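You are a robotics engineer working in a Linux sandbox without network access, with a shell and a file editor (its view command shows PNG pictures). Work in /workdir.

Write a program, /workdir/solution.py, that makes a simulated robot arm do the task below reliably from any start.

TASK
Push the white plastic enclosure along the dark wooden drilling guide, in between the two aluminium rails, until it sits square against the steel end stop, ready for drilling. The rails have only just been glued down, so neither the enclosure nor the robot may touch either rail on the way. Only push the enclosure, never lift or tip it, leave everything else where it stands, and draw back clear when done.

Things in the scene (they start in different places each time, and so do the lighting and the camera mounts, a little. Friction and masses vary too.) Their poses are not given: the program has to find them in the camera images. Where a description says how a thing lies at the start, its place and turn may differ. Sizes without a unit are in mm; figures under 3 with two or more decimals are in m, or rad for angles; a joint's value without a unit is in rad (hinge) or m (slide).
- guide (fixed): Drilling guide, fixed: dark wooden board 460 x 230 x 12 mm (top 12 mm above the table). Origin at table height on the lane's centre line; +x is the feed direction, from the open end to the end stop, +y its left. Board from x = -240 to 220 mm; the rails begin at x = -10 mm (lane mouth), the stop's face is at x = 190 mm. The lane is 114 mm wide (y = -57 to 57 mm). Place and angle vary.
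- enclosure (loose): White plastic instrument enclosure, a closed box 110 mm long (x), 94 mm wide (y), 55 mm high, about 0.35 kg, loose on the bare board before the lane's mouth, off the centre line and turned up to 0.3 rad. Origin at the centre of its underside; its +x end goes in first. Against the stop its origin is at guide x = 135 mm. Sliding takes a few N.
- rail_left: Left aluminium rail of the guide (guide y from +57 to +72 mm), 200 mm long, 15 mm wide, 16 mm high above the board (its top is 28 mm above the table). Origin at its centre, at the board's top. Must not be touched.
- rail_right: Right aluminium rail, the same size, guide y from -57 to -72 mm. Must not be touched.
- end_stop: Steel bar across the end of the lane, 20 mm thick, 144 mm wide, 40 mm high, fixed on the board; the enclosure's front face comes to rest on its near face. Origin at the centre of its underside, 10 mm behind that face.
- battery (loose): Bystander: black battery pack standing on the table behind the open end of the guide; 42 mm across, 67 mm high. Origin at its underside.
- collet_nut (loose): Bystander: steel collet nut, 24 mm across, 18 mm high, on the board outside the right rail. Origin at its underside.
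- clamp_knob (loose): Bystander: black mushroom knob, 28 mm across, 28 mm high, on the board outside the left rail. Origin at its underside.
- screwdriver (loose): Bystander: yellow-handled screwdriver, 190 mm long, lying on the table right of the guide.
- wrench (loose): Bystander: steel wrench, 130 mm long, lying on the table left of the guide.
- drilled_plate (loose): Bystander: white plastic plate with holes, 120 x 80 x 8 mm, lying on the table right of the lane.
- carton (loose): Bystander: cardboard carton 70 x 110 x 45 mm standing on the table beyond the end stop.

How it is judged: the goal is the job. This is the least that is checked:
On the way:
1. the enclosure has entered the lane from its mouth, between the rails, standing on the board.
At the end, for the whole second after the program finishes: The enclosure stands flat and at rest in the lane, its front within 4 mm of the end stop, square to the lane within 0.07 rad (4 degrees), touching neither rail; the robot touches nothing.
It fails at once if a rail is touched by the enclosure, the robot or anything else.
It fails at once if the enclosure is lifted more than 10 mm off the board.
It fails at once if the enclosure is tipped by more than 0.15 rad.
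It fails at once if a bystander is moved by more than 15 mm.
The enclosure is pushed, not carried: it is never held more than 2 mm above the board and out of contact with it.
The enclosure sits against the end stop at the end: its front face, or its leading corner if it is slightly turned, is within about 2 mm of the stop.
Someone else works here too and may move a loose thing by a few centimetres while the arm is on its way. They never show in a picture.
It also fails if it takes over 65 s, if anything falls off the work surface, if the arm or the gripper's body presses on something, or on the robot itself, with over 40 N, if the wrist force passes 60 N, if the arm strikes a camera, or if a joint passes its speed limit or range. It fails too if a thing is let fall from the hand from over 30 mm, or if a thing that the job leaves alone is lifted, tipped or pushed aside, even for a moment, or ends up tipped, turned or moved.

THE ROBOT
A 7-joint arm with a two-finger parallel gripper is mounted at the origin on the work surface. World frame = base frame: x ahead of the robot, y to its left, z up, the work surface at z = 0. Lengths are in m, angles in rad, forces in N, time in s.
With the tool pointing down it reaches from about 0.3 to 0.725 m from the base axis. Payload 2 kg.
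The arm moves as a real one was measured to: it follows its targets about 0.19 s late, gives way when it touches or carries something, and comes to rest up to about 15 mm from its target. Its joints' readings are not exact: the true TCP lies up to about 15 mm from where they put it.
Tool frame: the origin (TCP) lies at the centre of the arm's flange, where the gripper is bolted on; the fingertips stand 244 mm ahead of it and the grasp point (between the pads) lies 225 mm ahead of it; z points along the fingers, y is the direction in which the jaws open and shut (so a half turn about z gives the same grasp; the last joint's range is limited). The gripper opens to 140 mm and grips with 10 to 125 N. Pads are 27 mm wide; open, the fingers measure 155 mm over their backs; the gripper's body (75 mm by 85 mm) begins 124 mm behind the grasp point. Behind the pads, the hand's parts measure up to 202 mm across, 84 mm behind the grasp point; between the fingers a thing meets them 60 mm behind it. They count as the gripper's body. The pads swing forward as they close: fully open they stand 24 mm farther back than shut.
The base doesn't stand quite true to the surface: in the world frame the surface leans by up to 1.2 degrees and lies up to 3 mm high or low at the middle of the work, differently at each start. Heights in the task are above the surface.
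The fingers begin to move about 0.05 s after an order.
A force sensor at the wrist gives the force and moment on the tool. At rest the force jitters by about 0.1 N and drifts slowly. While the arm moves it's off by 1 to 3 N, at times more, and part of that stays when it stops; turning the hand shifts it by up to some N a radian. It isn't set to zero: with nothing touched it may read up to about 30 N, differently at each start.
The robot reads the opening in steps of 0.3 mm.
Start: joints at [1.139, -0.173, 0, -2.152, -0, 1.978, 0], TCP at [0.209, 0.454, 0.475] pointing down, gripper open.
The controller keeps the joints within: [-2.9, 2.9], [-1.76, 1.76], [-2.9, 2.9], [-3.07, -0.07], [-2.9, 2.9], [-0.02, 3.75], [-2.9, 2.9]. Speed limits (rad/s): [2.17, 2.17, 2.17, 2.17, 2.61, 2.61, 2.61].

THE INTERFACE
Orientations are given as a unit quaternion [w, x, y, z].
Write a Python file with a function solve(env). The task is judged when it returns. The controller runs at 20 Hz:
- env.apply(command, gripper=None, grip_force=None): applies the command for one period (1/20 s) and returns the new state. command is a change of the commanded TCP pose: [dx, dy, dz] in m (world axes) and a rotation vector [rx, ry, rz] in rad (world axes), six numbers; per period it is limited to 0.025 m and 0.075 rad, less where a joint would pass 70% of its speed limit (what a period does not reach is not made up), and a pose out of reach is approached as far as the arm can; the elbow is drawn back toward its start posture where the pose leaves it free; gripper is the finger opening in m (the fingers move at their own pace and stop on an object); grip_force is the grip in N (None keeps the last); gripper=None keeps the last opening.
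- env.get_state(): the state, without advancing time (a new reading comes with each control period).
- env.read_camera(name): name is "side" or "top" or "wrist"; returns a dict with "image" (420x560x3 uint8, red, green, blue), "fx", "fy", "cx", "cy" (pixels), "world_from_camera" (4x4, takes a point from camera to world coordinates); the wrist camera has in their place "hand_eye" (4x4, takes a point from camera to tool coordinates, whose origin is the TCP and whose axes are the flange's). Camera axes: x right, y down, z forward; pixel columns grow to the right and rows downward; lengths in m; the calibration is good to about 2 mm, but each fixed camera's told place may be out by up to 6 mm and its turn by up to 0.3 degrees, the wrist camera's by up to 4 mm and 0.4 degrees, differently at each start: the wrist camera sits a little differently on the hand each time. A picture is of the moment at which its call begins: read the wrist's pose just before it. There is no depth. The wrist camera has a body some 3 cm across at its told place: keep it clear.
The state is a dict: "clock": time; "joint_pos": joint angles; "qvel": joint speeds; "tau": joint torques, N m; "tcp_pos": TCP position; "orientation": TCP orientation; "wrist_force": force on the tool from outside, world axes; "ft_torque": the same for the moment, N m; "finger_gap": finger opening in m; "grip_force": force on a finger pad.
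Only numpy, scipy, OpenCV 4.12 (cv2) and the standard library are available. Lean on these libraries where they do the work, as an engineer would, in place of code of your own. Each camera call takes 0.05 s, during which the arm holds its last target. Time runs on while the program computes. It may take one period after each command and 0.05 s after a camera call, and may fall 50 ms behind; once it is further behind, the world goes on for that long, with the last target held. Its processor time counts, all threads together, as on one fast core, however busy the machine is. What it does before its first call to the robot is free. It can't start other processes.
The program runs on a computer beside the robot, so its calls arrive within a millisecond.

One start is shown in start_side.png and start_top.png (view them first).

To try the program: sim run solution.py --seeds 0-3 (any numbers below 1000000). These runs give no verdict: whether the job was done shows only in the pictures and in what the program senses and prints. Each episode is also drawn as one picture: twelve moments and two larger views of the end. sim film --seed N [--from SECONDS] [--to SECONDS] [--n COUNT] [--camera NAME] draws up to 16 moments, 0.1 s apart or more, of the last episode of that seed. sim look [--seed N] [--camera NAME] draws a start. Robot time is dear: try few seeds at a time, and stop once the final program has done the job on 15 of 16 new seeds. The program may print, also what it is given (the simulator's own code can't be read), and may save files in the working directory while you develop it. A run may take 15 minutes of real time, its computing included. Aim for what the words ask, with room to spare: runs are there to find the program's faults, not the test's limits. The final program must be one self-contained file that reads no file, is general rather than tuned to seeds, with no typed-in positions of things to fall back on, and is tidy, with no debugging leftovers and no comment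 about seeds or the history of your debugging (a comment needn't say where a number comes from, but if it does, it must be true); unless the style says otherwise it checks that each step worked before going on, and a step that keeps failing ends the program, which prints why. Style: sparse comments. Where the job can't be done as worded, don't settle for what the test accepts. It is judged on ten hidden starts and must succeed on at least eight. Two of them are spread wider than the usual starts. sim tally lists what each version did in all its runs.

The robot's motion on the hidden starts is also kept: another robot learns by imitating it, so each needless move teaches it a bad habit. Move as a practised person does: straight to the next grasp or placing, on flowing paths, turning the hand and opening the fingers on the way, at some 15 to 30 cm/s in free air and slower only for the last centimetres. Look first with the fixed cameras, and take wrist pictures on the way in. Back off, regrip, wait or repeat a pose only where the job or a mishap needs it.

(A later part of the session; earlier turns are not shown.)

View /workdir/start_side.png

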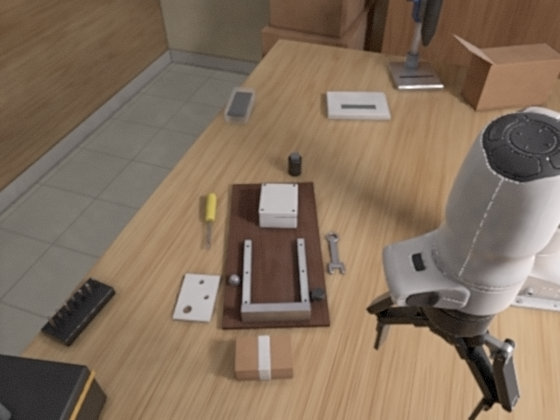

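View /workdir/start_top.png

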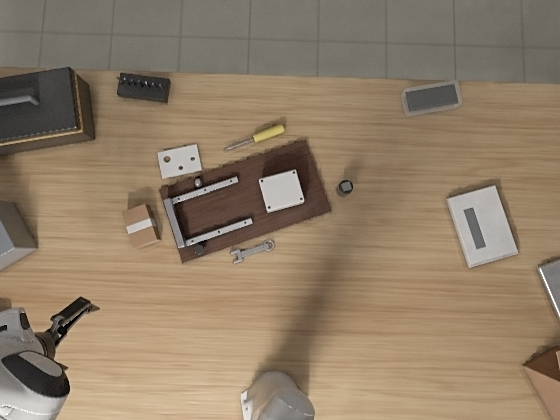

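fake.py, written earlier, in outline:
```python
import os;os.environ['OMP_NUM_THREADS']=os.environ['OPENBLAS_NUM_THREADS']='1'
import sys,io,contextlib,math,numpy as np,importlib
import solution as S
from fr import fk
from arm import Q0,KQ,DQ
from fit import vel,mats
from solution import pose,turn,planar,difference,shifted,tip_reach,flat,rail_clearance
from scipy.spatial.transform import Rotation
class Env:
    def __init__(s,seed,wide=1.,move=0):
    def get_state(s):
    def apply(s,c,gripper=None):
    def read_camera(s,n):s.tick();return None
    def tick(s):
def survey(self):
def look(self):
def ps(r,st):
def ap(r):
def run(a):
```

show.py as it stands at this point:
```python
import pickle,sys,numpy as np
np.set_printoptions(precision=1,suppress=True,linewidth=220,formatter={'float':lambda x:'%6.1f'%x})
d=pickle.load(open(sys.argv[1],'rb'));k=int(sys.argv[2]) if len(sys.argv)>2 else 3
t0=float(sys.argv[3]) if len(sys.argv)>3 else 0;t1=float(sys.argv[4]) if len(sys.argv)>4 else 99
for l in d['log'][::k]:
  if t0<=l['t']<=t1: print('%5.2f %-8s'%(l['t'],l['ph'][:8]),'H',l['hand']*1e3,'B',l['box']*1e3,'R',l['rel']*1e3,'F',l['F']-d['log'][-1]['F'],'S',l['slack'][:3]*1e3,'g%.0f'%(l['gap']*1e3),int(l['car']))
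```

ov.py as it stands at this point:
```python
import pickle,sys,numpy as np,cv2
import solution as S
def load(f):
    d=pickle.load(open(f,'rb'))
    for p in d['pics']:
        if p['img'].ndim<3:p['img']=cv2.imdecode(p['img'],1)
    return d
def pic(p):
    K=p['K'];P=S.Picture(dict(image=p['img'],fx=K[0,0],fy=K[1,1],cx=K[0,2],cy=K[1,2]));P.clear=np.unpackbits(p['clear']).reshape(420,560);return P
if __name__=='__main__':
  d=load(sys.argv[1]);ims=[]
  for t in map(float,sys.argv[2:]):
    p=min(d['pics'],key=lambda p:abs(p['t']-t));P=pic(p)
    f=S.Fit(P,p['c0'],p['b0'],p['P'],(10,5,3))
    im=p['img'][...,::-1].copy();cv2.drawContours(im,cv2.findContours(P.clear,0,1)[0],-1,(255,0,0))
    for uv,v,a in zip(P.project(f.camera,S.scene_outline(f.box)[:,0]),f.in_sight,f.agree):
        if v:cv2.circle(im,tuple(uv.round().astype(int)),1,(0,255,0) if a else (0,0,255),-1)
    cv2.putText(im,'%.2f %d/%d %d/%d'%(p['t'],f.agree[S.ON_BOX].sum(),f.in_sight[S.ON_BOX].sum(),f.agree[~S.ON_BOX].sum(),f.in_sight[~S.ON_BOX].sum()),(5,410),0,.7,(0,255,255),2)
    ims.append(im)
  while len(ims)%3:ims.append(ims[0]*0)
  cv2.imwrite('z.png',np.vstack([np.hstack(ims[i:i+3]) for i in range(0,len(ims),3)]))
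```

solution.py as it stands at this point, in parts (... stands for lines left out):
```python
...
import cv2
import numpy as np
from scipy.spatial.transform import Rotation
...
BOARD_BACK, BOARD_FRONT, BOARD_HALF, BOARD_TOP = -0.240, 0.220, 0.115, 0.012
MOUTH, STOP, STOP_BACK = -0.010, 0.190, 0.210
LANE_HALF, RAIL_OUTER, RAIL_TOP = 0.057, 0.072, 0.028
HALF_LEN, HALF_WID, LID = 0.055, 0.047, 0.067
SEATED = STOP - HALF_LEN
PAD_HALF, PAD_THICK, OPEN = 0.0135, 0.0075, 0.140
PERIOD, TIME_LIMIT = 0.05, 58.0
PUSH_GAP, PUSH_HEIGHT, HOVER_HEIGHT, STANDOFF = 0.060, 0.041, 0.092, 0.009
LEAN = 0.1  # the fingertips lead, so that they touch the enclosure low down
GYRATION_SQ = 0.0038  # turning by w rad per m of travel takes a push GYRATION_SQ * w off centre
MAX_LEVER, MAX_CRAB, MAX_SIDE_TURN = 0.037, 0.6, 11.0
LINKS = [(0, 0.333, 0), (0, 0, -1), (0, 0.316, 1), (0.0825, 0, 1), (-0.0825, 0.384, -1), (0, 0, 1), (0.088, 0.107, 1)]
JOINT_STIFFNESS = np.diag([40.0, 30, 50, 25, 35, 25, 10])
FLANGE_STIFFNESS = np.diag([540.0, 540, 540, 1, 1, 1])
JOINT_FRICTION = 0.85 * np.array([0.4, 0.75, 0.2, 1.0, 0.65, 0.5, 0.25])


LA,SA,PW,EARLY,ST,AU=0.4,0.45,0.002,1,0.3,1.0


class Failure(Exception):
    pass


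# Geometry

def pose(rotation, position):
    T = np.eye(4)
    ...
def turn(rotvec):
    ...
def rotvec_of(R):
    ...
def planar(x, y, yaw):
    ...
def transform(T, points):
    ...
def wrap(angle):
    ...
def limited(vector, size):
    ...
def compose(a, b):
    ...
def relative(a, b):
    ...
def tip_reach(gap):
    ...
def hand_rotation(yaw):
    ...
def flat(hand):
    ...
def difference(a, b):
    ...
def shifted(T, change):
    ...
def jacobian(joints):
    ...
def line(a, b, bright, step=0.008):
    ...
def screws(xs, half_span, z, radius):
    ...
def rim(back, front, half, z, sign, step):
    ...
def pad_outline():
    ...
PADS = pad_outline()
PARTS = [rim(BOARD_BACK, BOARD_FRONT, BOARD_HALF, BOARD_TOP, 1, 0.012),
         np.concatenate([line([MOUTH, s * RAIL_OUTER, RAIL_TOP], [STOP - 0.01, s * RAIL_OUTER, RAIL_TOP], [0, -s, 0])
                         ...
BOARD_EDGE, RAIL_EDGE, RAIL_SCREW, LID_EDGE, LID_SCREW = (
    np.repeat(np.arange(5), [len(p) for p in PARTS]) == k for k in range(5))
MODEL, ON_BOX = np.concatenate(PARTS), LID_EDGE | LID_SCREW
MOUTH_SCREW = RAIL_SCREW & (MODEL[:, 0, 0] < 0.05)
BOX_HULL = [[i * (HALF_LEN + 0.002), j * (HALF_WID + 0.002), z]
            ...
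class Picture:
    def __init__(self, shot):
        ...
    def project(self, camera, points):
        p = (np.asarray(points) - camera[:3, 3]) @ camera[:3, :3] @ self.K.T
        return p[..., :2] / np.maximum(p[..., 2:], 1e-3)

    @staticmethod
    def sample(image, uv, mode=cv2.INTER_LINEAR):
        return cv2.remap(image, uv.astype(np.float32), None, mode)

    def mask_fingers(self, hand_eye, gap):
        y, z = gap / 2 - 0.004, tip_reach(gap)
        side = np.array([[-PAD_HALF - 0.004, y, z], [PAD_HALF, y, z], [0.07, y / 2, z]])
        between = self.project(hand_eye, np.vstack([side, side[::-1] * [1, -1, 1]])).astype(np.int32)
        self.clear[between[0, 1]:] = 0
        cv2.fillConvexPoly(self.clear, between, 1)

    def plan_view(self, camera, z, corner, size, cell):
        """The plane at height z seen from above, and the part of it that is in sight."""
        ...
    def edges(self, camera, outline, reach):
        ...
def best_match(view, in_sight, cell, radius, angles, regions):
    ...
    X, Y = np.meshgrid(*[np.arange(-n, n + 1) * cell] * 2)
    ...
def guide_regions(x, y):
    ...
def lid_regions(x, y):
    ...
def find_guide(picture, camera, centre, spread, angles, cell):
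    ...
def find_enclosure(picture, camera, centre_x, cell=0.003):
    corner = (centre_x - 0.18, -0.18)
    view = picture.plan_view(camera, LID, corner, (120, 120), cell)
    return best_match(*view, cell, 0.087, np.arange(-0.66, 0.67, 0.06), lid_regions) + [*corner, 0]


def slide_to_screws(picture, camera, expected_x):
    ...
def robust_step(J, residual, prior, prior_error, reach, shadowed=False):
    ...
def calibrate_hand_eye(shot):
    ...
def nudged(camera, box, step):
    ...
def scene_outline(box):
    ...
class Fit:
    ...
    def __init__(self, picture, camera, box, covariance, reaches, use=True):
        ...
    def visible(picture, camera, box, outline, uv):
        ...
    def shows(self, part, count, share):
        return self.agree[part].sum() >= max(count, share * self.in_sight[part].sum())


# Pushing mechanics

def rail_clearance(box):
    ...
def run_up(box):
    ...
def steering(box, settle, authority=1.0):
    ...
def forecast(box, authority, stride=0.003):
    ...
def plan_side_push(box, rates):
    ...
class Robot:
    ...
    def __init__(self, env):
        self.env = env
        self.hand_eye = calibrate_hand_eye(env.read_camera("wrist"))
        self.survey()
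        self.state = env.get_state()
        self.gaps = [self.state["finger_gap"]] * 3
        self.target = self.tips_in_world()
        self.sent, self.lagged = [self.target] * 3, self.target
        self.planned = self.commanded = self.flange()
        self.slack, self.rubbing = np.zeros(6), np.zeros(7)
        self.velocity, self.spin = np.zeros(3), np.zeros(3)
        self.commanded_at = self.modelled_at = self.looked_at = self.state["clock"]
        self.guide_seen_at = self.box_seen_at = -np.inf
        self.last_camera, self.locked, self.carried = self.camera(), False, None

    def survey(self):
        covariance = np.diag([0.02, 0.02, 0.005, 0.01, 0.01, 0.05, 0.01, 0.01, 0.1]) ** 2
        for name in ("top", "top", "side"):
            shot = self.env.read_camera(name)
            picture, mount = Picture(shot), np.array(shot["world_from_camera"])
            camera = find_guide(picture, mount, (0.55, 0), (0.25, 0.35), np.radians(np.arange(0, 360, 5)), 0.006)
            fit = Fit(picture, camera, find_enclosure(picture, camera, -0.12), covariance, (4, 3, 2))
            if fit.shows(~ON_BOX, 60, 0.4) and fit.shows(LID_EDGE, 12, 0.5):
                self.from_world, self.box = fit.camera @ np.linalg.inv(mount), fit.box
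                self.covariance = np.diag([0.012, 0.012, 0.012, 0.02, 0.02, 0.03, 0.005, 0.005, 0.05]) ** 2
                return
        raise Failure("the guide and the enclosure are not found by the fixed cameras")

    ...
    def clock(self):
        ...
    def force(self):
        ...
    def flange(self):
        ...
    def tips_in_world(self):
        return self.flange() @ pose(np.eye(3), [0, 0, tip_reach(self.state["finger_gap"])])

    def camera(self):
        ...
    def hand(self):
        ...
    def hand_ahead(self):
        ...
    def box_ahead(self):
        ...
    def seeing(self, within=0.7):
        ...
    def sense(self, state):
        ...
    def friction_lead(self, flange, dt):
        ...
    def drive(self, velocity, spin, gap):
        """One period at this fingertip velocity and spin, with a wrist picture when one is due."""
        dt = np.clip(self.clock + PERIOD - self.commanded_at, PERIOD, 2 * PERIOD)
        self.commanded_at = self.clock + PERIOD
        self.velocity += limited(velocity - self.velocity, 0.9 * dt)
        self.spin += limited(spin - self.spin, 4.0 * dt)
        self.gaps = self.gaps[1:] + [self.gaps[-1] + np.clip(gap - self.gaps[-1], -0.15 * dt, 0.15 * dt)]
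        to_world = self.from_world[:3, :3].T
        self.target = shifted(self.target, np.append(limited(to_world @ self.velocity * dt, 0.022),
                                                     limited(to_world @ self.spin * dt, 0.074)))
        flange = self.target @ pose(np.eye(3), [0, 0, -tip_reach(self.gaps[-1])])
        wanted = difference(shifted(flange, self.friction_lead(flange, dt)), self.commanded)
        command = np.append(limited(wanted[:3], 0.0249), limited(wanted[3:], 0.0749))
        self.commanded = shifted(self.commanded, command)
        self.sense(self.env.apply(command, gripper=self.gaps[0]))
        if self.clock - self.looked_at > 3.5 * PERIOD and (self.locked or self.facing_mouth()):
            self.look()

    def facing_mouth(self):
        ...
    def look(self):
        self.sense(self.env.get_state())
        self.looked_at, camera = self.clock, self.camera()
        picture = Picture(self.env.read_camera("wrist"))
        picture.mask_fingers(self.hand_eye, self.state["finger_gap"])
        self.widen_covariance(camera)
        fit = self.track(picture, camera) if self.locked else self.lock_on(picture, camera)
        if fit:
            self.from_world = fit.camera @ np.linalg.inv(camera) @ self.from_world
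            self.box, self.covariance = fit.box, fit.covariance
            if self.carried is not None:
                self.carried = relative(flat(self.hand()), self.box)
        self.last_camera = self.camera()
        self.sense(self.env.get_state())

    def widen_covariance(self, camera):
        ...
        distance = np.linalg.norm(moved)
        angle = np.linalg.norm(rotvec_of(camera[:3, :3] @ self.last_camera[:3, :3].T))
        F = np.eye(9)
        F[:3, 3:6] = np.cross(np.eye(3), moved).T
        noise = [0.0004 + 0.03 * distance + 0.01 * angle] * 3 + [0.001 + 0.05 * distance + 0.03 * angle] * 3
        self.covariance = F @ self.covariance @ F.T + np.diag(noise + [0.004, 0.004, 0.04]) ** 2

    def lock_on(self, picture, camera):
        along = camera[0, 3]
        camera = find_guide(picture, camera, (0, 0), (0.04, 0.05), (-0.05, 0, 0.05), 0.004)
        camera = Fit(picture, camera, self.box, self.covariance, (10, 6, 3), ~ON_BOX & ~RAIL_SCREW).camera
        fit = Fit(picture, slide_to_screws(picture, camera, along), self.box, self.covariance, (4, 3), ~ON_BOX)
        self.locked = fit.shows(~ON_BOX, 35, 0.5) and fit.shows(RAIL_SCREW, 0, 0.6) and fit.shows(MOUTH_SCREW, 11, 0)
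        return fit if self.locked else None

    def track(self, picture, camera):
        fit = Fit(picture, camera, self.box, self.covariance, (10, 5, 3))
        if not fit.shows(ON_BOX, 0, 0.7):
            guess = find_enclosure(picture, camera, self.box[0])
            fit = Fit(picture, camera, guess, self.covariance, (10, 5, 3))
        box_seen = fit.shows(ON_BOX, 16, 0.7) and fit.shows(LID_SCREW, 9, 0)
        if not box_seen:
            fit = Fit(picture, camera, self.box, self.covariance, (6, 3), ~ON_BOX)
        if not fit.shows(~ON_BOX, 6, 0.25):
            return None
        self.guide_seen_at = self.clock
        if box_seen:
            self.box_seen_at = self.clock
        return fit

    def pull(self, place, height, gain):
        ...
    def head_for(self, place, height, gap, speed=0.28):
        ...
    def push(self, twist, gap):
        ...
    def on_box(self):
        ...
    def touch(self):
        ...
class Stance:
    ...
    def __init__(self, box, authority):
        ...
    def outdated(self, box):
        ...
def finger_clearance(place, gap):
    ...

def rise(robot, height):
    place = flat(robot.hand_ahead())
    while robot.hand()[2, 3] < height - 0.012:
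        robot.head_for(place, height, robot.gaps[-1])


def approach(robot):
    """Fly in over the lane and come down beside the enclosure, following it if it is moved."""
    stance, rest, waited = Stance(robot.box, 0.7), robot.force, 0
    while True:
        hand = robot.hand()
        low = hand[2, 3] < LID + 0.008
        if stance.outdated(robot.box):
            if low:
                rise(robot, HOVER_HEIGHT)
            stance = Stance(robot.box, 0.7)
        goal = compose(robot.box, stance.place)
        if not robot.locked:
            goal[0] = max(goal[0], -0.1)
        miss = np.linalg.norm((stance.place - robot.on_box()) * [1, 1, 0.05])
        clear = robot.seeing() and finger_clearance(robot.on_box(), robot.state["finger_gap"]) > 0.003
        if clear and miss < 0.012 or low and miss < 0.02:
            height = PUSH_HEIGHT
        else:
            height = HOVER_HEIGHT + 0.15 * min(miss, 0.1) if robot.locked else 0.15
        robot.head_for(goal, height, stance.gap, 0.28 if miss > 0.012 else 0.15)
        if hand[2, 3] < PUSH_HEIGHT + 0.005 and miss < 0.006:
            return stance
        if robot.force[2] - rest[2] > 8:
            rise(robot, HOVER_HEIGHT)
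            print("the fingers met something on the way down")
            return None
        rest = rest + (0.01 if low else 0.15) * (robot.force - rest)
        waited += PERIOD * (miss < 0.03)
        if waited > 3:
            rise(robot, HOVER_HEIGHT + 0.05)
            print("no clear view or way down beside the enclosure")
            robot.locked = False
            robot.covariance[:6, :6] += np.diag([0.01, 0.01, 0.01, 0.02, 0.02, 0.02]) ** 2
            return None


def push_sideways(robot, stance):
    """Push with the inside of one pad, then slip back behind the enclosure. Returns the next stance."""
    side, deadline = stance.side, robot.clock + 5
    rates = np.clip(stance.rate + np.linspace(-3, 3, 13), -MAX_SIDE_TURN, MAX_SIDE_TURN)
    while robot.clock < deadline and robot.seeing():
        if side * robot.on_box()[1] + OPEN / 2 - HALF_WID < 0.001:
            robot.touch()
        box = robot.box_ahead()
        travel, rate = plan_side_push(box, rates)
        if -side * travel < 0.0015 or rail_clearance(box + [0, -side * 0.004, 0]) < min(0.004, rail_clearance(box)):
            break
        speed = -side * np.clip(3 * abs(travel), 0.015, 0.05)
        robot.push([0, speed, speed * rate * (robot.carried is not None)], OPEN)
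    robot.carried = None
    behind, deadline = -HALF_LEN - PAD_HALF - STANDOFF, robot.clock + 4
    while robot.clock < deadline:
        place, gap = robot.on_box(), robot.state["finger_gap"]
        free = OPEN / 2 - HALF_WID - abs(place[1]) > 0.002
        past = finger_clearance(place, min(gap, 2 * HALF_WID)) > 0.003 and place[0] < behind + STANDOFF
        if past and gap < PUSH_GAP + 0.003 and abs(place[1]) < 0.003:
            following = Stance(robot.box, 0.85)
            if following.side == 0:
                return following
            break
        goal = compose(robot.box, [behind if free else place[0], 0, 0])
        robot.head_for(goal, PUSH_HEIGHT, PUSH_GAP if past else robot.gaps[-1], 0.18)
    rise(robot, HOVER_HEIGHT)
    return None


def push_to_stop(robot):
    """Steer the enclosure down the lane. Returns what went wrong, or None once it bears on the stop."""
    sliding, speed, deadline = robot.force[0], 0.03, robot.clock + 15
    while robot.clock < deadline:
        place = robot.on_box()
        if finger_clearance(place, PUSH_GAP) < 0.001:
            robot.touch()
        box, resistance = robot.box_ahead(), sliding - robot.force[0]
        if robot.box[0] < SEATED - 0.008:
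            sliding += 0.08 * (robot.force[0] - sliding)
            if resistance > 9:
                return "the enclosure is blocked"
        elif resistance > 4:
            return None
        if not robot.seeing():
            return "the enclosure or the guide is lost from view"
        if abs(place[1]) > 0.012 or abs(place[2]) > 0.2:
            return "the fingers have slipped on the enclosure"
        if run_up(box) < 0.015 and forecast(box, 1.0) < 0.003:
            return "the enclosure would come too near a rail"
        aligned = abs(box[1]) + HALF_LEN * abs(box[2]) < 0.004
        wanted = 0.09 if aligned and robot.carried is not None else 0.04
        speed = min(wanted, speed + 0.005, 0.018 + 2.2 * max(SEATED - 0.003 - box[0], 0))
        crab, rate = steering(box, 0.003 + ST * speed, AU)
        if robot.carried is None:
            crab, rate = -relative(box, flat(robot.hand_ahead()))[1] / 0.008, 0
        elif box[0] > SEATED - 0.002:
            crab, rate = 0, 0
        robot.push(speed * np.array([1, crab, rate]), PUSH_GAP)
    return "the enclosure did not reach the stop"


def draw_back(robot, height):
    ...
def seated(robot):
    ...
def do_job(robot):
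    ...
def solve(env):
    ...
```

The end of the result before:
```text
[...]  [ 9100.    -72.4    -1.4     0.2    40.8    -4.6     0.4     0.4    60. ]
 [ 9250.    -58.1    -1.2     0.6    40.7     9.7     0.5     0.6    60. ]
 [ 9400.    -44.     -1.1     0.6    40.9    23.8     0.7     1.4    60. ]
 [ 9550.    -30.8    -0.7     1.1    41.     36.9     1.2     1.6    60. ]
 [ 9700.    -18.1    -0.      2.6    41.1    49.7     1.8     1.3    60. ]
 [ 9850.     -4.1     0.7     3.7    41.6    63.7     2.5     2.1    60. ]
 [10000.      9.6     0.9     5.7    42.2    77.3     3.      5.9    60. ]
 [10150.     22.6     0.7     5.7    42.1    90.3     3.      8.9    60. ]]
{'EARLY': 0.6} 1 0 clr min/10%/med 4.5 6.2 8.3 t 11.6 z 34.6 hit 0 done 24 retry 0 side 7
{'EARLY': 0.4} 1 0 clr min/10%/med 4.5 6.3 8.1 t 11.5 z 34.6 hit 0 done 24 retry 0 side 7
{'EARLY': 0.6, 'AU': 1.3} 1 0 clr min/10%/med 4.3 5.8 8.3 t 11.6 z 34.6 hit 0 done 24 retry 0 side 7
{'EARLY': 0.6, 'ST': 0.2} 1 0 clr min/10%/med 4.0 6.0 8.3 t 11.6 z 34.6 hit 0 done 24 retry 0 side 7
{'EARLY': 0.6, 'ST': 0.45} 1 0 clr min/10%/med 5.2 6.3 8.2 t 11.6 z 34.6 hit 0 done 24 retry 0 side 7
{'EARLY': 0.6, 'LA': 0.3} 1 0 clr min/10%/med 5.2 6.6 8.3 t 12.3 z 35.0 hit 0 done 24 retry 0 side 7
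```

```bash
cd /workdir; python3 - <<'E'
s=open('solution.py').read()
s=s.replace("aligned = abs(box[1]) + HALF_LEN * abs(box[2]) < 0.004","aligned = all(abs(y) + HALF_LEN * abs(yaw) < 0.003 for _, y, yaw in (box, robot.box))")
s=s.replace("wanted = 0.09 if aligned and robot.carried is not None else 0.04","wanted = 0.09 if aligned and robot.carried is not None else V0")
s=s.replace("speed = min(wanted, speed + 0.005, 0.018","speed = min(np.clip(wanted, speed - 0.005, speed + 0.005), 0.018")
s=s.replace("class Failure","V0=0.04\nclass Failure")
open('solution.py','w').write(s)
E
python3 -c "
from fake import *
batch(32,EARLY=.7,LA=.34);batch(32,EARLY=.7,LA=.34,V0=.03);batch(32,EARLY=.7,LA=.34,V0=.03,ST=.45);batch(32,EARLY=.7,LA=.34,V0=.035,ST=.4,SA=.25);batch(32,EARLY=.7,LA=.34,V0=.035,ST=.4,SA=.7)
batch(48,1.4,.03,1,EARLY=.7,LA=.34,V0=.035,ST=.4)"
```

```text
{'EARLY': 0.7, 'LA': 0.34} 1 0 clr min/10%/med 5.2 6.5 8.3 t 12.2 z 35.0 hit 0 done 32 retry 0 side 10
{'EARLY': 0.7, 'LA': 0.34, 'V0': 0.03} 1 0 clr min/10%/med 5.5 6.5 8.3 t 12.6 z 35.0 hit 0 done 32 retry 0 side 10
{'EARLY': 0.7, 'LA': 0.34, 'V0': 0.03, 'ST': 0.45} 1 0 clr min/10%/med 5.8 6.8 8.2 t 12.6 z 35.0 hit 0 done 32 retry 0 side 10
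{'EARLY': 0.7, 'LA': 0.34, 'V0': 0.035, 'ST': 0.4, 'SA': 0.25} 1 0 clr min/10%/med 5.3 6.3 8.0 t 12.4 z 34.8 hit 0 done 32 retry 0 side 10
{'EARLY': 0.7, 'LA': 0.34, 'V0': 0.035, 'ST': 0.4, 'SA': 0.7} 1 0 clr min/10%/med 5.7 6.5 8.2 t 12.4 z 35.0 hit 0 done 32 retry 0 side 10
{'EARLY': 0.7, 'LA': 0.34, 'V0': 0.035, 'ST': 0.4} 1.4 0.03 clr min/10%/med 4.8 7.0 8.4 t 13.6 z 34.8 hit 0 done 47 retry 1 side 33
24 [-0.105  0.025 -0.394] 5.9 12.0 0 ap done: -0.4 mm from the stop, -0.001 rad off square, 9.4 mm from the nearer rail | 
28 [-0.089  0.028 -0.359] 4.8 11.2 0 ap done: -0.6 mm from the stop, -0.003 rad off square, 9.4 mm from the nearer rail | 
44 [-0.159  0.043  0.358] 1000.0 26.3 0 ap no clear view or way down beside the enclosure | ap no clear view or way down beside the enclosure | ap no clear view or way down beside the enclosure | ap no clear view or way down beside the enclosure | ap no clear view or wa
```

```bash
cd /workdir; sed -i 's/^LA,SA,PW,EARLY,ST,AU=.*/LA,SA,PW,EARLY,ST,AU=0.34,0.5,0.002,0.7,0.4,1.0/; s/^V0=.*/V0=0.035/' solution.py; python3 -c "
from fake import *
r=run((44,1.4,.03,{}));np.set_printoptions(precision=1,suppress=True,linewidth=200);print(r['tr'][40:130:6]*1e3)"
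cat solution.py hook.py > dev.py; sim run dev.py --seeds 0,2,9 | cut -c1-400; python3 show.py r/$(ls -t r|head -1) 3 2
```

```text
[[2050.    82.3   84.3  405.1  179.5 -128.5   43.1  358.5  140. ]
 [2350.     3.8   62.6  359.5  167.  -158.5   42.9  358.5  140. ]
 [2650.   -64.8   46.9  345.4  155.6 -158.5   42.9  358.5  140. ]
 [2950.   -87.    42.2  347.5  133.2 -158.5   42.9  358.5  140. ]
 [3250.   -94.9   40.7  350.8  104.4 -158.5   42.9  358.5  140. ]
 [3550.   -97.4   40.5  351.4   96.3 -158.5   42.9  358.5  140. ]
 [3850.   -97.5   40.2  351.8   93.8 -158.5   42.9  358.5  140. ]
 [4150.   -97.1   40.4  351.7   92.5 -158.5   42.9  358.5  140. ]
 [4450.   -96.9   40.4  351.5   92.1 -158.5   42.9  358.5  140. ]
 [4750.   -97.1   40.4  350.7   92.1 -158.5   42.9  358.5  140. ]
 [5050.   -97.2   40.6  350.6   92.  -158.5   42.9  358.5  140. ]
 [5350.   -97.1   40.6  351.2   92.  -158.5   42.9  358.5  140. ]
 [5650.   -97.    40.7  351.1   92.  -158.5   42.9  358.5  140. ]
 [5950.   -97.    40.6  350.9   92.  -158.5   42.9  358.5  140. ]
 [6250.   -97.    40.5  350.8   92.1 -158.5   42.9  358.5  140. ]]
seed 0: ran (15.14 s, 0.44 s of it while the program computed)
  peaks (forces smoothed over 0.04 s; joint_speed as a share of its limit): {'wrist_N': 5.6, 'joint_speed': 0.33}
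  printed:
    done: 0.3 mm from the stop, -0.000 rad off square, 9.4 mm from the nearer rail
    r/1960719.pkl minclr 6.7 nofit [] cpu 0.024
    approach 0.1 [-0.12   0.029  0.133]; push_sideways 3.9 [-0.119  0.029  0.138]; push_to_stop 7.1 [-0.116  0.002  0.019]; draw_back 11.9 [ 0.135 -0.001 -0.   ]
seed 2: ran (13.2 s, 0.3 s of it while the program computed)
  peaks (forces smoothed over 0.04 s; joint_speed as a share of its limit): {'wrist_N': 6.42, 'joint_speed': 0.41}
  printed:
    done: 0.2 mm from the stop, 0.000 rad off square, 9.0 mm from the nearer rail
    r/1961622.pkl minclr 7.9 nofit [] cpu 0.020
    approach 0.1 [-0.124  0.016 -0.263]; push_to_stop 4.5 [-0.123  0.015 -0.261]; draw_back 10.2 [ 0.135 -0.001  0.001]
seed 9: ran (15.74 s, 0.39 s of it while the program computed)
  peaks (forces smoothed over 0.04 s; joint_speed as a share of its limit): {'wrist_N': 6.23, 'joint_speed': 0.32}
  printed:
    done: 0.0 mm from the stop, -0.001 rad off square, 9.1 mm from the nearer rail
    r/1962145.pkl minclr 8.5 nofit [] cpu 0.020
    approach 0.1 [-0.12   0.028  0.253]; push_sideways 3.9 [-0.121  0.029  0.25 ]; push_to_stop 7.5 [-0.117  0.003  0.052]; draw_back 12.6 [0.135 0.001 0.   ]
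seed 0 drawn, picture: /workdir/pics/film_24_0.png
seed 2 drawn, picture: /workdir/pics/film_24_2.png
seed 9 drawn, picture: /workdir/pics/film_24_9.png
3 run
 2.10 approach H [  63.4  105.5  343.4  180.3] B [-119.8   28.2  253.1] R [ 196.7   29.0   90.4] F [   0.2   -1.4   -2.6] S [  -2.5   -6.2    2.3] g140 0
 2.25 approach H [  28.3   86.9  303.0  174.2] B [-119.8   28.2  253.1] R [ 158.1   19.8   50.0] F [   1.3   -1.5    0.9] S [  -3.8   -4.8    3.3] g140 0
 2.40 approach H [  -8.1   67.0  279.8  167.0] B [-119.8   28.2  253.1] R [ 117.9    9.6   26.7] F [   0.5   -2.9    1.0] S [  -3.7   -4.2    3.8] g140 0
 2.60 approach H [ -42.8   43.4  267.6  160.4] B [-119.8   28.2  253.1] R [  78.3   -4.5   14.5] F [  -0.1   -0.5   -1.8] S [  -3.2   -6.5    2.0] g140 0
 2.80 approach H [ -66.8   29.4  261.8  148.4] B [-121.2   28.6  252.3] R [  52.9  -12.9    9.5] F [  -0.6   -1.9    1.0] S [  -1.2   -7.3    1.3] g140 0
 3.00 approach H [ -76.8   24.4  259.7  124.0] B [-121.0   28.8  252.4] R [  41.7  -15.3    7.3] F [   0.0   -0.7   -1.8] S [  -1.0   -3.7    1.2] g140 0
 3.20 approach H [ -83.3   23.5  258.8  102.4] B [-121.1   28.8  251.6] R [  35.3  -14.5    7.2] F [  -0.0   -1.2   -0.9] S [  -0.5   -2.5   -2.8] g140 0
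 3.40 approach H [ -86.5   22.6  254.2   83.2] B [-121.1   28.8  252.9] R [  32.0  -14.7    1.3] F [  -0.6   -0.5   -0.9] S [   0.8   -1.4    0.6] g140 0
 3.60 approach H [ -88.6   25.1  253.1   59.2] B [-121.0   28.7  253.2] R [  30.5  -11.6   -0.1] F [   0.4   -0.0   -1.2] S [  -0.3   -1.4   -1.0] g140 0
 3.80 approach H [ -90.1   26.4  253.5   45.9] B [-121.2   28.8  250.2] R [  29.6  -10.0    3.3] F [  -0.2   -0.5   -2.2] S [  -1.1   -2.0   -3.3] g140 0
 4.00 push_sid H [ -89.9   25.7  250.5   43.8] B [-121.3   28.8  251.9] R [  29.7  -10.8   -1.4] F [   0.3   -0.5   -1.7] S [  -1.2   -1.8   -2.1] g140 0
 4.20 push_sid H [ -87.2   19.1  246.6   44.7] B [-121.3   28.9  251.8] R [  30.5  -18.0   -5.2] F [   0.9    0.1   -0.9] S [  -1.8   -1.1   -0.1] g140 0
 4.40 push_sid H [ -83.7   10.6  245.7   44.7] B [-119.6   25.5  251.3] R [  31.1  -23.4   -5.6] F [   0.8    1.2   -0.5] S [  -2.1    0.1    0.8] g140 1
 4.60 push_sid H [ -82.0   -0.1  192.8   44.2] B [-117.2   16.5  197.8] R [  31.3  -23.1   -5.0] F [   0.5    0.6   -0.1] S [  -3.3    0.3    1.4] g140 1
 4.80 push_sid H [ -82.9  -10.7  116.7   43.9] B [-116.8    8.7  121.2] R [  31.3  -23.3   -4.5] F [   0.0    0.8   -0.1] S [  -3.1   -0.6    1.8] g140 1
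 5.00 push_sid H [ -83.9  -17.3   71.0   43.0] B [-116.9    5.8   97.1] R [  30.6  -26.2  -26.1] F [  -0.1   -0.2   -0.4] S [  -3.0   -1.4    1.6] g140 0
 5.20 push_sid H [ -84.3  -16.5   78.1   40.7] B [-116.9    5.8   97.1] R [  30.3  -25.3  -19.0] F [   0.8   -0.3   -0.5] S [   0.1   -0.1    0.6] g140 0
 5.40 push_sid H [ -87.6   -7.0   90.4   35.9] B [-116.9    5.8   97.1] R [  27.9  -15.6   -6.7] F [   0.0   -1.0   -1.6] S [   3.6   -1.3   -3.8] g140 0
 5.60 push_sid H [ -97.2   -0.3   97.8   36.6] B [-117.6    3.4   51.8] R [  20.2   -4.7   46.0] F [   1.4   -0.7   -1.0] S [   2.8    0.6   -4.4] g140 0
 5.80 push_sid H [-127.8    4.1   80.7   42.1] B [-117.1    3.5   51.4] R [ -10.6    1.2   29.3] F [   0.5   -0.1   -1.9] S [  -0.3    0.4   -1.2] g140 0
 6.00 push_sid H [-165.0    5.7   62.4   46.8] B [-117.5    3.5   51.5] R [ -47.3    4.7   10.9] F [  -0.3   -0.8   -0.7] S [  -2.9   -4.3    3.0] g140 0
 6.20 push_sid H [-185.5    2.9   56.9   45.0] B [-117.1    3.6   51.8] R [ -68.4    2.9    5.1] F [   0.4   -0.2   -2.4] S [  -2.8   -7.0    3.0] g140 0
 6.40 push_sid H [-188.2   -1.8   51.8   40.1] B [-117.2    3.5   51.3] R [ -71.2   -1.6    0.5] F [   0.6   -0.0   -2.0] S [  -1.2   -3.5    0.1] g140 0
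 6.60 push_sid H [-188.1   -3.8   51.2   38.6] B [-117.1    3.5   52.4] R [ -71.3   -3.6   -1.2] F [   1.0   -0.3   -1.7] S [   0.1   -0.0   -1.5] g140 0
 6.80 push_sid H [-191.2   -3.3   53.2   39.7] B [-117.2    3.4   52.7] R [ -74.3   -2.8    0.5] F [   0.8   -0.1   -1.9] S [   0.8    0.2   -1.5] g140 0
 7.00 push_sid H [-194.4   -2.7   48.6   36.1] B [-117.1    3.4   51.9] R [ -77.5   -2.1   -3.3] F [   0.7    0.7   -1.5] S [   1.7   -1.0   -4.6] g115 0
 7.20 push_sid H [-195.4   -2.7   46.9   37.8] B [-117.1    3.5   52.3] R [ -78.5   -2.1   -5.5] F [  -0.2   -0.9   -2.1] S [   2.8   -1.6   -4.9] g85 0
 7.40 push_sid H [-195.0   -3.1   47.8   41.6] B [-117.1    3.5   52.3] R [ -78.1   -2.5   -4.5] F [   0.2   -0.2   -0.8] S [   4.0   -1.3   -3.2] g60 0
 7.60 push_to_ H [-193.1   -1.8   48.6   42.8] B [-117.2    3.5   51.8] R [ -76.1   -1.3   -3.2] F [   0.5    0.1   -1.3] S [   4.5   -1.9   -2.1] g60 0
 7.80 push_to_ H [-185.9    0.4   49.8   42.0] B [-117.1    3.5   52.0] R [ -68.9    0.5   -2.1] F [   0.8   -0.4   -2.0] S [   3.4   -1.4   -2.6] g60 0
 8.00 push_to_ H [-181.4    0.9   45.8   42.1] B [-113.4    3.5   46.4] R [ -68.0    0.5   -0.6] F [  -0.4   -0.3   -1.2] S [   3.7   -2.9   -2.3] g60 1
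 8.20 push_to_ H [-175.6    1.4   35.4   42.1] B [-107.5    3.3   36.3] R [ -68.0    0.5   -0.9] F [  -1.0   -0.3   -1.3] S [   3.8   -4.4   -1.9] g60 1
 8.40 push_to_ H [-168.9    1.6   25.3   42.1] B [-100.8    2.9   26.2] R [ -68.0    0.5   -0.9] F [  -0.3    0.1   -1.4] S [   3.7   -4.7   -1.5] g60 1
 8.60 push_to_ H [-162.1    1.6   16.6   42.0] B [ -94.1    2.3   17.9] R [ -68.0    0.5   -1.3] F [  -0.0    0.2   -0.3] S [   3.6   -4.9   -1.2] g60 1
 8.80 push_to_ H [-155.1    1.3   10.3   42.0] B [ -87.0    1.6   11.5] R [ -68.0    0.5   -1.2] F [  -0.3   -0.1   -0.1] S [   3.7   -4.9   -0.8] g60 1
 9.00 push_to_ H [-147.0    0.8    6.0   42.1] B [ -78.9    0.8    6.9] R [ -68.1    0.5   -0.9] F [  -0.7   -0.3   -0.4] S [   4.1   -5.3   -0.5] g60 1
 9.20 push_to_ H [-135.7   -0.1    1.9   42.1] B [ -67.7   -0.4    2.4] R [ -68.0    0.4   -0.4] F [  -1.0    0.1    0.3] S [   4.8   -5.5   -0.1] g60 1
 9.40 push_to_ H [-122.0   -0.7    0.2   41.9] B [ -54.0   -1.1    0.3] R [ -68.0    0.4   -0.0] F [  -0.6   -0.1   -0.4] S [   5.6   -5.1    0.3] g60 1
 9.60 push_to_ H [-104.4   -0.8   -0.2   41.0] B [ -36.3   -1.3   -0.4] R [ -68.1    0.5    0.2] F [  -0.2    0.8   -0.2] S [   6.0   -4.2    0.1] g60 1
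 9.80 push_to_ H [ -85.8   -0.4    0.0   40.5] B [ -17.9   -0.9    0.4] R [ -68.0    0.5   -0.4] F [  -1.8   -0.5    0.5] S [   6.0   -3.3   -0.1] g60 1
10.00 push_to_ H [ -67.7    0.0    0.4   40.0] B [   0.3   -0.5    0.7] R [ -68.0    0.6   -0.3] F [  -0.2   -0.1   -0.2] S [   6.0   -3.0    0.0] g60 1
10.20 push_to_ H [ -49.8    0.6    0.3   40.0] B [  18.2    0.0    0.6] R [ -68.0    0.6   -0.4] F [  -0.7   -0.4    0.6] S [   5.9   -3.0    0.2] g60 1
10.40 push_to_ H [ -32.0    1.0    0.1   40.0] B [  36.1    0.5    0.5] R [ -68.0    0.6   -0.4] F [  -0.9   -1.2   -0.3] S [   5.7   -2.9    0.4] g60 1
10.60 push_to_ H [ -13.9    1.3    0.1   40.1] B [  54.2    0.7    0.7] R [ -68.1    0.6   -0.5] F [  -0.7   -0.2    0.1] S [   5.6   -2.8    0.5] g60 1
10.80 push_to_ H [   3.8    1.5    0.1   40.1] B [  71.9    0.9    0.6] R [ -68.1    0.6   -0.5] F [  -1.0   -0.1   -0.3] S [   5.4   -2.7    0.5] g60 1
11.00 push_to_ H [  21.8    1.6    0.1   40.0] B [  89.9    1.1    1.0] R [ -68.1    0.6   -0.9] F [  -1.2   -0.7    0.0] S [   5.2   -2.6    0.5] g60 1
11.20 push_to_ H [  39.0    1.7    0.1   39.9] B [ 107.0    1.2    1.2] R [ -68.0    0.6   -1.1] F [  -1.4   -0.5   -0.2] S [   4.9   -2.3    0.5] g60 1
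11.40 push_to_ H [  51.8    2.0   -0.1   39.8] B [ 119.8    1.5    1.3] R [ -68.0    0.6   -1.4] F [  -1.2   -0.4   -0.1] S [   4.4   -1.8    0.5] g60 1
11.60 push_to_ H [  58.5    2.1   -1.9   39.8] B [ 126.6    1.5   -0.5] R [ -68.0    0.6   -1.4] F [  -1.3    0.7    0.1] S [   4.2   -2.7    0.4] g60 1
11.80 push_to_ H [  62.3    2.1   -3.3   39.7] B [ 130.3    1.3   -1.7] R [ -68.0    0.7   -1.5] F [  -0.2    0.1   -0.2] S [   4.2   -4.1    0.3] g60 1
12.00 push_to_ H [  65.6    2.0   -4.5   39.7] B [ 133.6    1.2   -3.0] R [ -68.0    0.7   -1.5] F [  -1.2   -0.3    0.5] S [   4.2   -4.8    0.1] g60 1
12.20 push_to_ H [  67.0    1.7   -5.2   39.9] B [ 135.0    0.9   -0.3] R [ -68.0    0.7   -4.9] F [  -2.9   -0.1   -0.4] S [   4.9   -6.4   -0.1] g60 1
12.40 push_to_ H [  67.1    1.7   -5.4   39.9] B [ 135.0    0.9   -0.8] R [ -67.9    0.7   -4.5] F [  -4.5   -0.2   -0.4] S [   5.6   -9.7   -0.2] g60 1
12.60 draw_bac H [  67.1    1.6   -5.5   40.0] B [ 135.0    0.9    0.2] R [ -67.9    0.7   -5.7] F [  -5.9   -0.3   -1.0] S [   6.4  -13.1   -0.3] g60 0
12.80 draw_bac H [  66.7    1.6   -0.1   40.0] B [ 134.9    0.9    0.8] R [ -68.2    0.7   -0.9] F [   0.1   -0.1   -1.2] S [   5.8  -10.3   -0.7] g60 0
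13.00 draw_bac H [  65.2    2.5    3.9   39.8] B [ 134.8    0.9    0.8] R [ -69.6    1.6    3.2] F [   0.9   -0.2   -0.9] S [   3.4   -1.9   -1.5] g60 0
13.20 draw_bac H [  57.4    3.6    2.7   39.8] B [ 134.9    0.9    0.2] R [ -77.5    2.7    2.6] F [  -0.1    1.2   -1.0] S [   1.6   -0.0   -2.5] g60 0
13.40 draw_bac H [  48.6    3.6   -2.3   50.8] B [ 134.8    0.9   -1.0] R [ -86.2    2.6   -1.3] F [   0.1    1.0   -3.3] S [   1.6   -2.0   -9.0] g60 0
13.60 draw_bac H [  46.0    0.5   -5.0   91.2] B [ 135.0    0.8   -0.9] R [ -88.9   -0.4   -4.0] F [   1.4   -1.3   -1.8] S [   4.0   -2.5   -8.3] g60 0
13.80 draw_bac H [  47.1   -0.5   -2.9  133.9] B [ 135.0    0.9   -0.9] R [ -87.9   -1.4   -2.0] F [   0.9   -0.7   -0.2] S [   5.4   -1.2    1.5] g60 0
```

```bash
cd /workdir; python3 ov.py r/1962145.pkl 2.5 3.9 4.3 4.5 4.7 4.9 5.1 5.3 5.5
```

View /workdir/z.png

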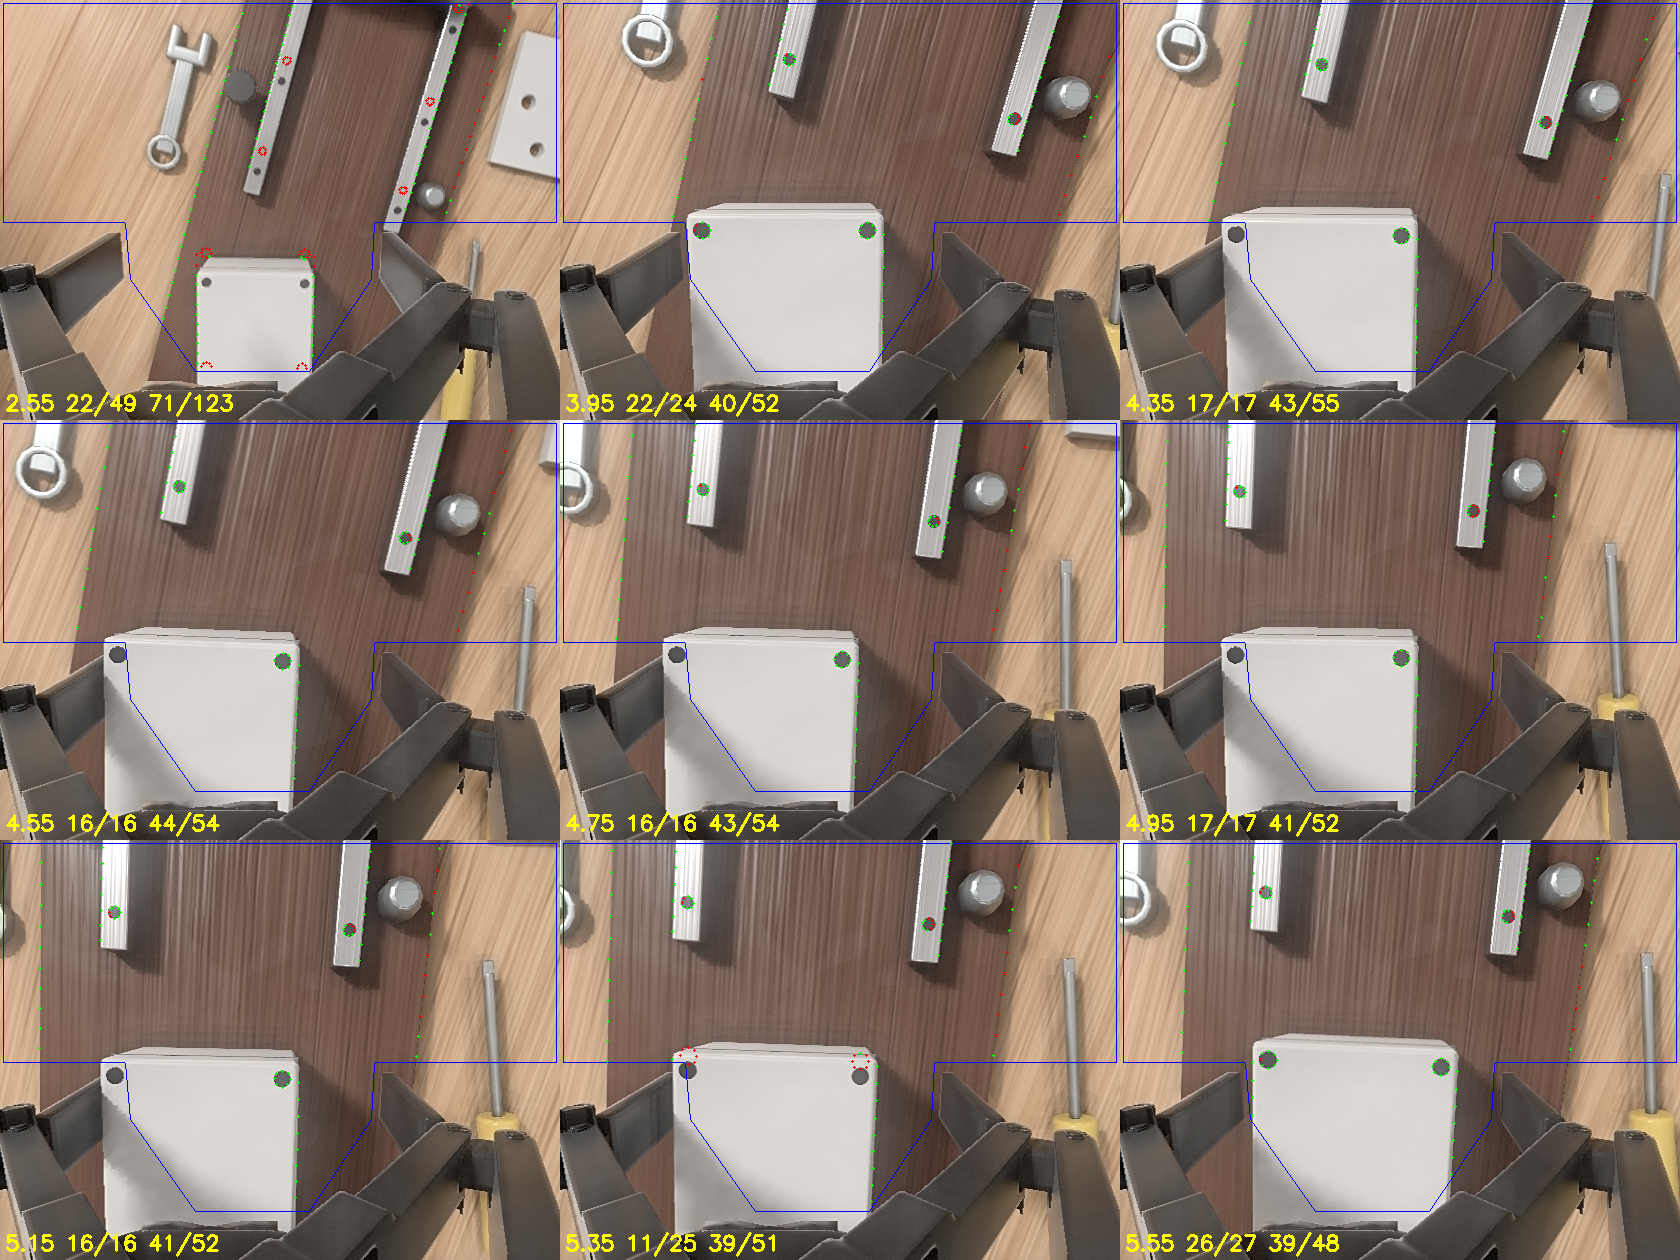

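```bash
cd /workdir; python3 - <<'E'
s=open('solution.py').read()
def rep(a,b):
    global s
    assert s.count(a)==1,(s.count(a),a)
    s=s.replace(a,b)
rep('''    def mask_fingers(self, hand_eye, gap):
        y, z = gap / 2 - 0.004, tip_reach(gap)
        side = np.array([[-PAD_HALF - 0.004, y, z], [PAD_HALF, y, z], [0.07, y / 2, z]])
''','''    def mask_fingers(self, hand_eye, gap, height):
        """Blank out what lies behind the fingers; their part below the lid hides nothing of it."""
        y, z = gap / 2 - 0.002, tip_reach(gap) - np.clip(LID - height, 0, 0.03)
        side = np.array([[-PAD_HALF - 0.003, y, z], [PAD_HALF, y, z], [0.07, y / 2, tip_reach(gap)]])
''')
rep('self.state["finger_gap"])\n        self.widen','self.state["finger_gap"], self.hand()[2, 3])\n        self.widen')
a=s.index("        fit = Fit(picture, camera, self.box, self.covariance, (10, 5, 3))\n");b=s.index("        if not fit.shows(~ON_BOX, 6")
s=s[:a]+'''        fit = Fit(picture, camera, self.box, self.covariance, (5, 3, 3))
        if not fit.shows_box():
            fit = Fit(picture, camera, self.box, self.covariance, (10, 5, 3))
        if not fit.shows_box():
            camera = Fit(picture, camera, self.box, self.covariance, (8, 4), ~ON_BOX).camera
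            fit = Fit(picture, camera, find_enclosure(picture, camera, self.box[0]), self.covariance, (6, 4, 3))
        box_seen = fit.shows_box()
        if not box_seen:
            fit = Fit(picture, camera, self.box, self.covariance, (3,), ~ON_BOX)
'''+s[b:]
rep('''self.in_sight[part].sum())
''','''self.in_sight[part].sum())

    def shows_box(self):
        return self.shows(ON_BOX, 14, 0.7) and self.shows(LID_SCREW, 7, 0.6) and self.shows(LID_EDGE, 5, 0)
''')
rep('''    return best_match(*view, cell, 0.087, np.arange(-0.66, 0.67, 0.06), lid_regions) + [*corner, 0]
''','''    box = best_match(*view, cell, 0.087, np.arange(-0.66, 0.67, 0.06), lid_regions) + [*corner, 0]
    # A side face in view looks like more lid; the lid's screws tell the two apart.
    shifts = sorted(((x, y, 0) for x in np.arange(-6, 3) * 0.002 for y in np.arange(-2, 3) * 0.002), key=np.linalg.norm)
    outline = scene_outline(box)[LID_SCREW]
    trials = np.concatenate([outline + [shift, (0, 0, 0), (0, 0, 0)] for shift in shifts])
    return box + shifts[picture.edges(camera, trials, 3)[4].reshape(len(shifts), -1).sum(1).argmax()]
''')
a=s.index("        waited += PERIOD");b=s.index("def push_sideways")
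s=s[:a]+'''        waited += PERIOD * (np.linalg.norm(robot.velocity) < 0.03)
        if waited > 0.5 and not robot.seeing():
            search(robot)
            waited = 0
        if waited > 2.5:
            rise(robot, HOVER_HEIGHT)
            print("the fingers do not get down beside the enclosure")
            return None


'''+s[b:]
rep('''def approach(robot):''','''def search(robot):
    """Look the guide over from higher up until both it and the enclosure are seen again."""
    rise(robot, HOVER_HEIGHT)
    for x in (-0.2, -0.04, -0.2):
        deadline = robot.clock + 1.5
        while robot.clock < deadline:
            robot.head_for(np.array([x, 0, 0]), 0.18, robot.gaps[-1])
            if robot.seeing():
                return
        robot.unlock()
    raise Failure("the wrist camera does not find the guide and the enclosure")


def approach(robot):''')
rep('''    def lock_on(''','''    def unlock(self):
        self.locked = False
        self.covariance = np.diag([0.012, 0.012, 0.012, 0.02, 0.02, 0.03, 0.005, 0.005, 0.05]) ** 2

    def lock_on(''')
rep("                self.covariance = np.diag([0.012, 0.012, 0.012, 0.02, 0.02, 0.03, 0.005, 0.005, 0.05]) ** 2\n","                self.unlock()\n")
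rep("self.last_camera, self.locked, self.carried = self.camera(), False, None","self.last_camera, self.carried = self.camera(), None")
rep("        for name in (\"top\", \"top\", \"side\"):","        for name in (\"top\", \"side\"):")
a=s.index("        past = finger_cl");b=s.index("    rise(robot, HOVER_HEIGHT)\n    return None")
s=s[:a]+'''        past = finger_clearance(place, PUSH_GAP) > 0.001
        if past and gap < PUSH_GAP + 0.012 and abs(place[1]) < 0.005:
            following = Stance(robot.box, 0.85)
            if following.side == 0:
                return following
            break
        goal = compose(robot.box, [behind if free else place[0], 0, 0])
        opening = PUSH_GAP if past else OPEN - 0.022 * (abs(place[1]) < 0.006)
        robot.head_for(goal, PUSH_HEIGHT, min(opening, robot.gaps[-1]), 0.2)
'''+s[b:]
rep("free = OPEN / 2 - HALF_WID - abs(place[1]) > 0.002","free = gap / 2 - HALF_WID - abs(place[1]) > 0.001 or place[0] < -HALF_LEN - PAD_HALF")
rep("-0.15 * dt, 0.15 * dt","-0.18 * dt, 0.18 * dt")
open('solution.py','w').write(s)
E
cat > replay.py <<'E'
import sys,time,glob
from ov import *
np.set_printoptions(precision=2,suppress=True,linewidth=200)
res=[]
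for f in sys.argv[1:]:
  d=load(f);out=[]
  for p in d['pics']:
    if p['name']!='track':continue
    r=S.Robot.__new__(S.Robot);r.box=p['b0'];r.covariance=p['P'];r.state={'clock':1};r.box_seen_at=0
    P=pic(p);t=time.process_time();fit=r.track(P,p['c0']);t=time.process_time()-t
    out.append('%s%d'%('.' if r.box_seen_at else 'X',t*1e3))
    if fit and r.box_seen_at:
        o=S.scene_outline(fit.box);uv,n,off,v,fo=P.edges(fit.camera,o,2);res.append(np.where(fo&fit.in_sight,off,np.nan))
        # moved-box recovery
        r.box=p['b0']+[.025,-.02,.1];r.box_seen_at=0;t=time.process_time();f2=r.track(P,p['c0']);t=time.process_time()-t
        out[-1]+='/%d'%(t*1e3)+('' if r.box_seen_at and abs(f2.box-fit.box)[:2].max()<.002 else '!' if not r.box_seen_at else 'WRONG')
  print(f,' '.join(out))
m=np.nanmean(res,0)
print(m[S.RAIL_SCREW].reshape(-1,8),m[S.LID_SCREW].reshape(-1,8),m[S.RAIL_EDGE],m[S.LID_EDGE],sep='\n')
E
python3 replay.py r/196*.pkl 2>/dev/null
```

```text
r/1960719.pkl .5/21 .3/18 .4/18 .3/18 .3/18 .3/18 .3/18 .4/18 .3/18 .3/17 .3/17 .3/18 .3/17 .3/18 .3/18 .3/18 .3/18 .3/18 .3/18 .3/18 .3/18 .3/18 .3/18 .3/18 .3/18 .3/18 .3/18 .3/17 .3/17 .3/17 .3/18 .3/18 .3/18 .3/18 .4/17 .3/17 .3/17! .3/18! .3/18! .3/18! .3/19! .3/19! .3/19! .3/19! .3/19! .3/19! .3/18! .3/19! .3/19! .3/18 .3/18! .3/17 .3/18 .3/18
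r/1961622.pkl .4/18 .3/18 .3/18 .3/18 .3/18 .3/18 .3/18 .3/18 .3/18 .3/17 .3/18 .3/18 .3/18 .3/18 .3/18 .3/18 .3/18 .3/17 .3/17 .3/18 .3/18 .3/18 .3/18 .3/18 .3/18 .3/18 .3/17 .3/17 .3/18 .3/18 .3/18 .3/18 .3/18 .3/18 .3/17 .3/17 .3/17 .3/18 .3/18 .3/18 .3/18 .3/18 .3/18 .3/18 .3/17
r/1962145.pkl .4/19 .3/19 .3/19 .3/18 .3/18 .3/19 .3/19 .3/19 .3/18 .3/19 .3/19 .3/18 .3/18 .3/18 .3/18 .3/19 .3/18 .3/18 .3/18 .3/18 .3/18 .3/18 .3/17 .3/18 .3/18 .3/18 .3/18 .3/18 .3/18 .3/18 .3/18 .3/17 .3/17 .3/18 .3/18 .3/19! .3/19! .3/19! .3/19! .3/18 .3/17 .3/18 .3/18 .3/19! .3/18 .3/18 .3/18 .3/18 .3/18 .3/18 .3/18 .3/18 .3/19! .3/19! .3/18 .3/18
[[ 0.78  1.09  1.08  0.61  0.53  0.25  0.21  0.39]
 [ 0.7   0.17  0.05  0.34  0.98  1.22  1.38  1.18]
 [ 0.45  0.78  1.11  0.79  0.73  0.29  0.09  0.25]
 [ 0.36  0.07 -0.03  0.18  0.72  0.88  0.88  0.67]
 [ 1.36  1.74  1.35  0.45  0.33  0.1   0.21  0.51]
 [ 1.01  0.44  0.07  0.12  0.58  0.85  1.19  1.29]]
[[-0.17  0.04  0.45  0.28  0.38 -0.02 -0.26 -0.39]
 [ 0.06 -0.07 -0.01  0.28  0.59  0.54  0.31  0.09]
 [ 1.14  1.39  1.08  0.08 -0.08 -0.31 -0.15  0.26]
 [ 0.73  0.25 -0.21 -0.36  0.08  0.14  0.35  0.73]]
[0.04 0.06 0.05 0.04 0.02 0.04 0.03 0.09 0.04 0.12 0.13 0.15 0.24 0.15 0.11 0.15 0.17 0.23 0.2  0.23 0.13 0.16 0.07 0.28 0.25 0.21 0.19 0.13 0.13 0.13 0.16 0.1  0.12 0.2  0.17 0.15 0.15 0.15 0.15
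 0.11 0.13 0.11 0.12 0.12 0.05 0.07]
[ 0.05 -0.03  0.01 -0.03 -0.05 -0.07 -0.02 -0.11 -0.03 -0.11 -0.08 -0.16 -0.04 -0.07 -0.05 -0.04 -0.07 -0.08 -0.09 -0.03 -0.04 -0.04 -0.03  0.02  0.33  0.29  0.28  0.25  0.24  0.24  0.22  0.18  0.16
  0.12  0.11  0.04  0.01 -0.01  0.03  0.07  0.07  0.26  0.3   0.37]
```

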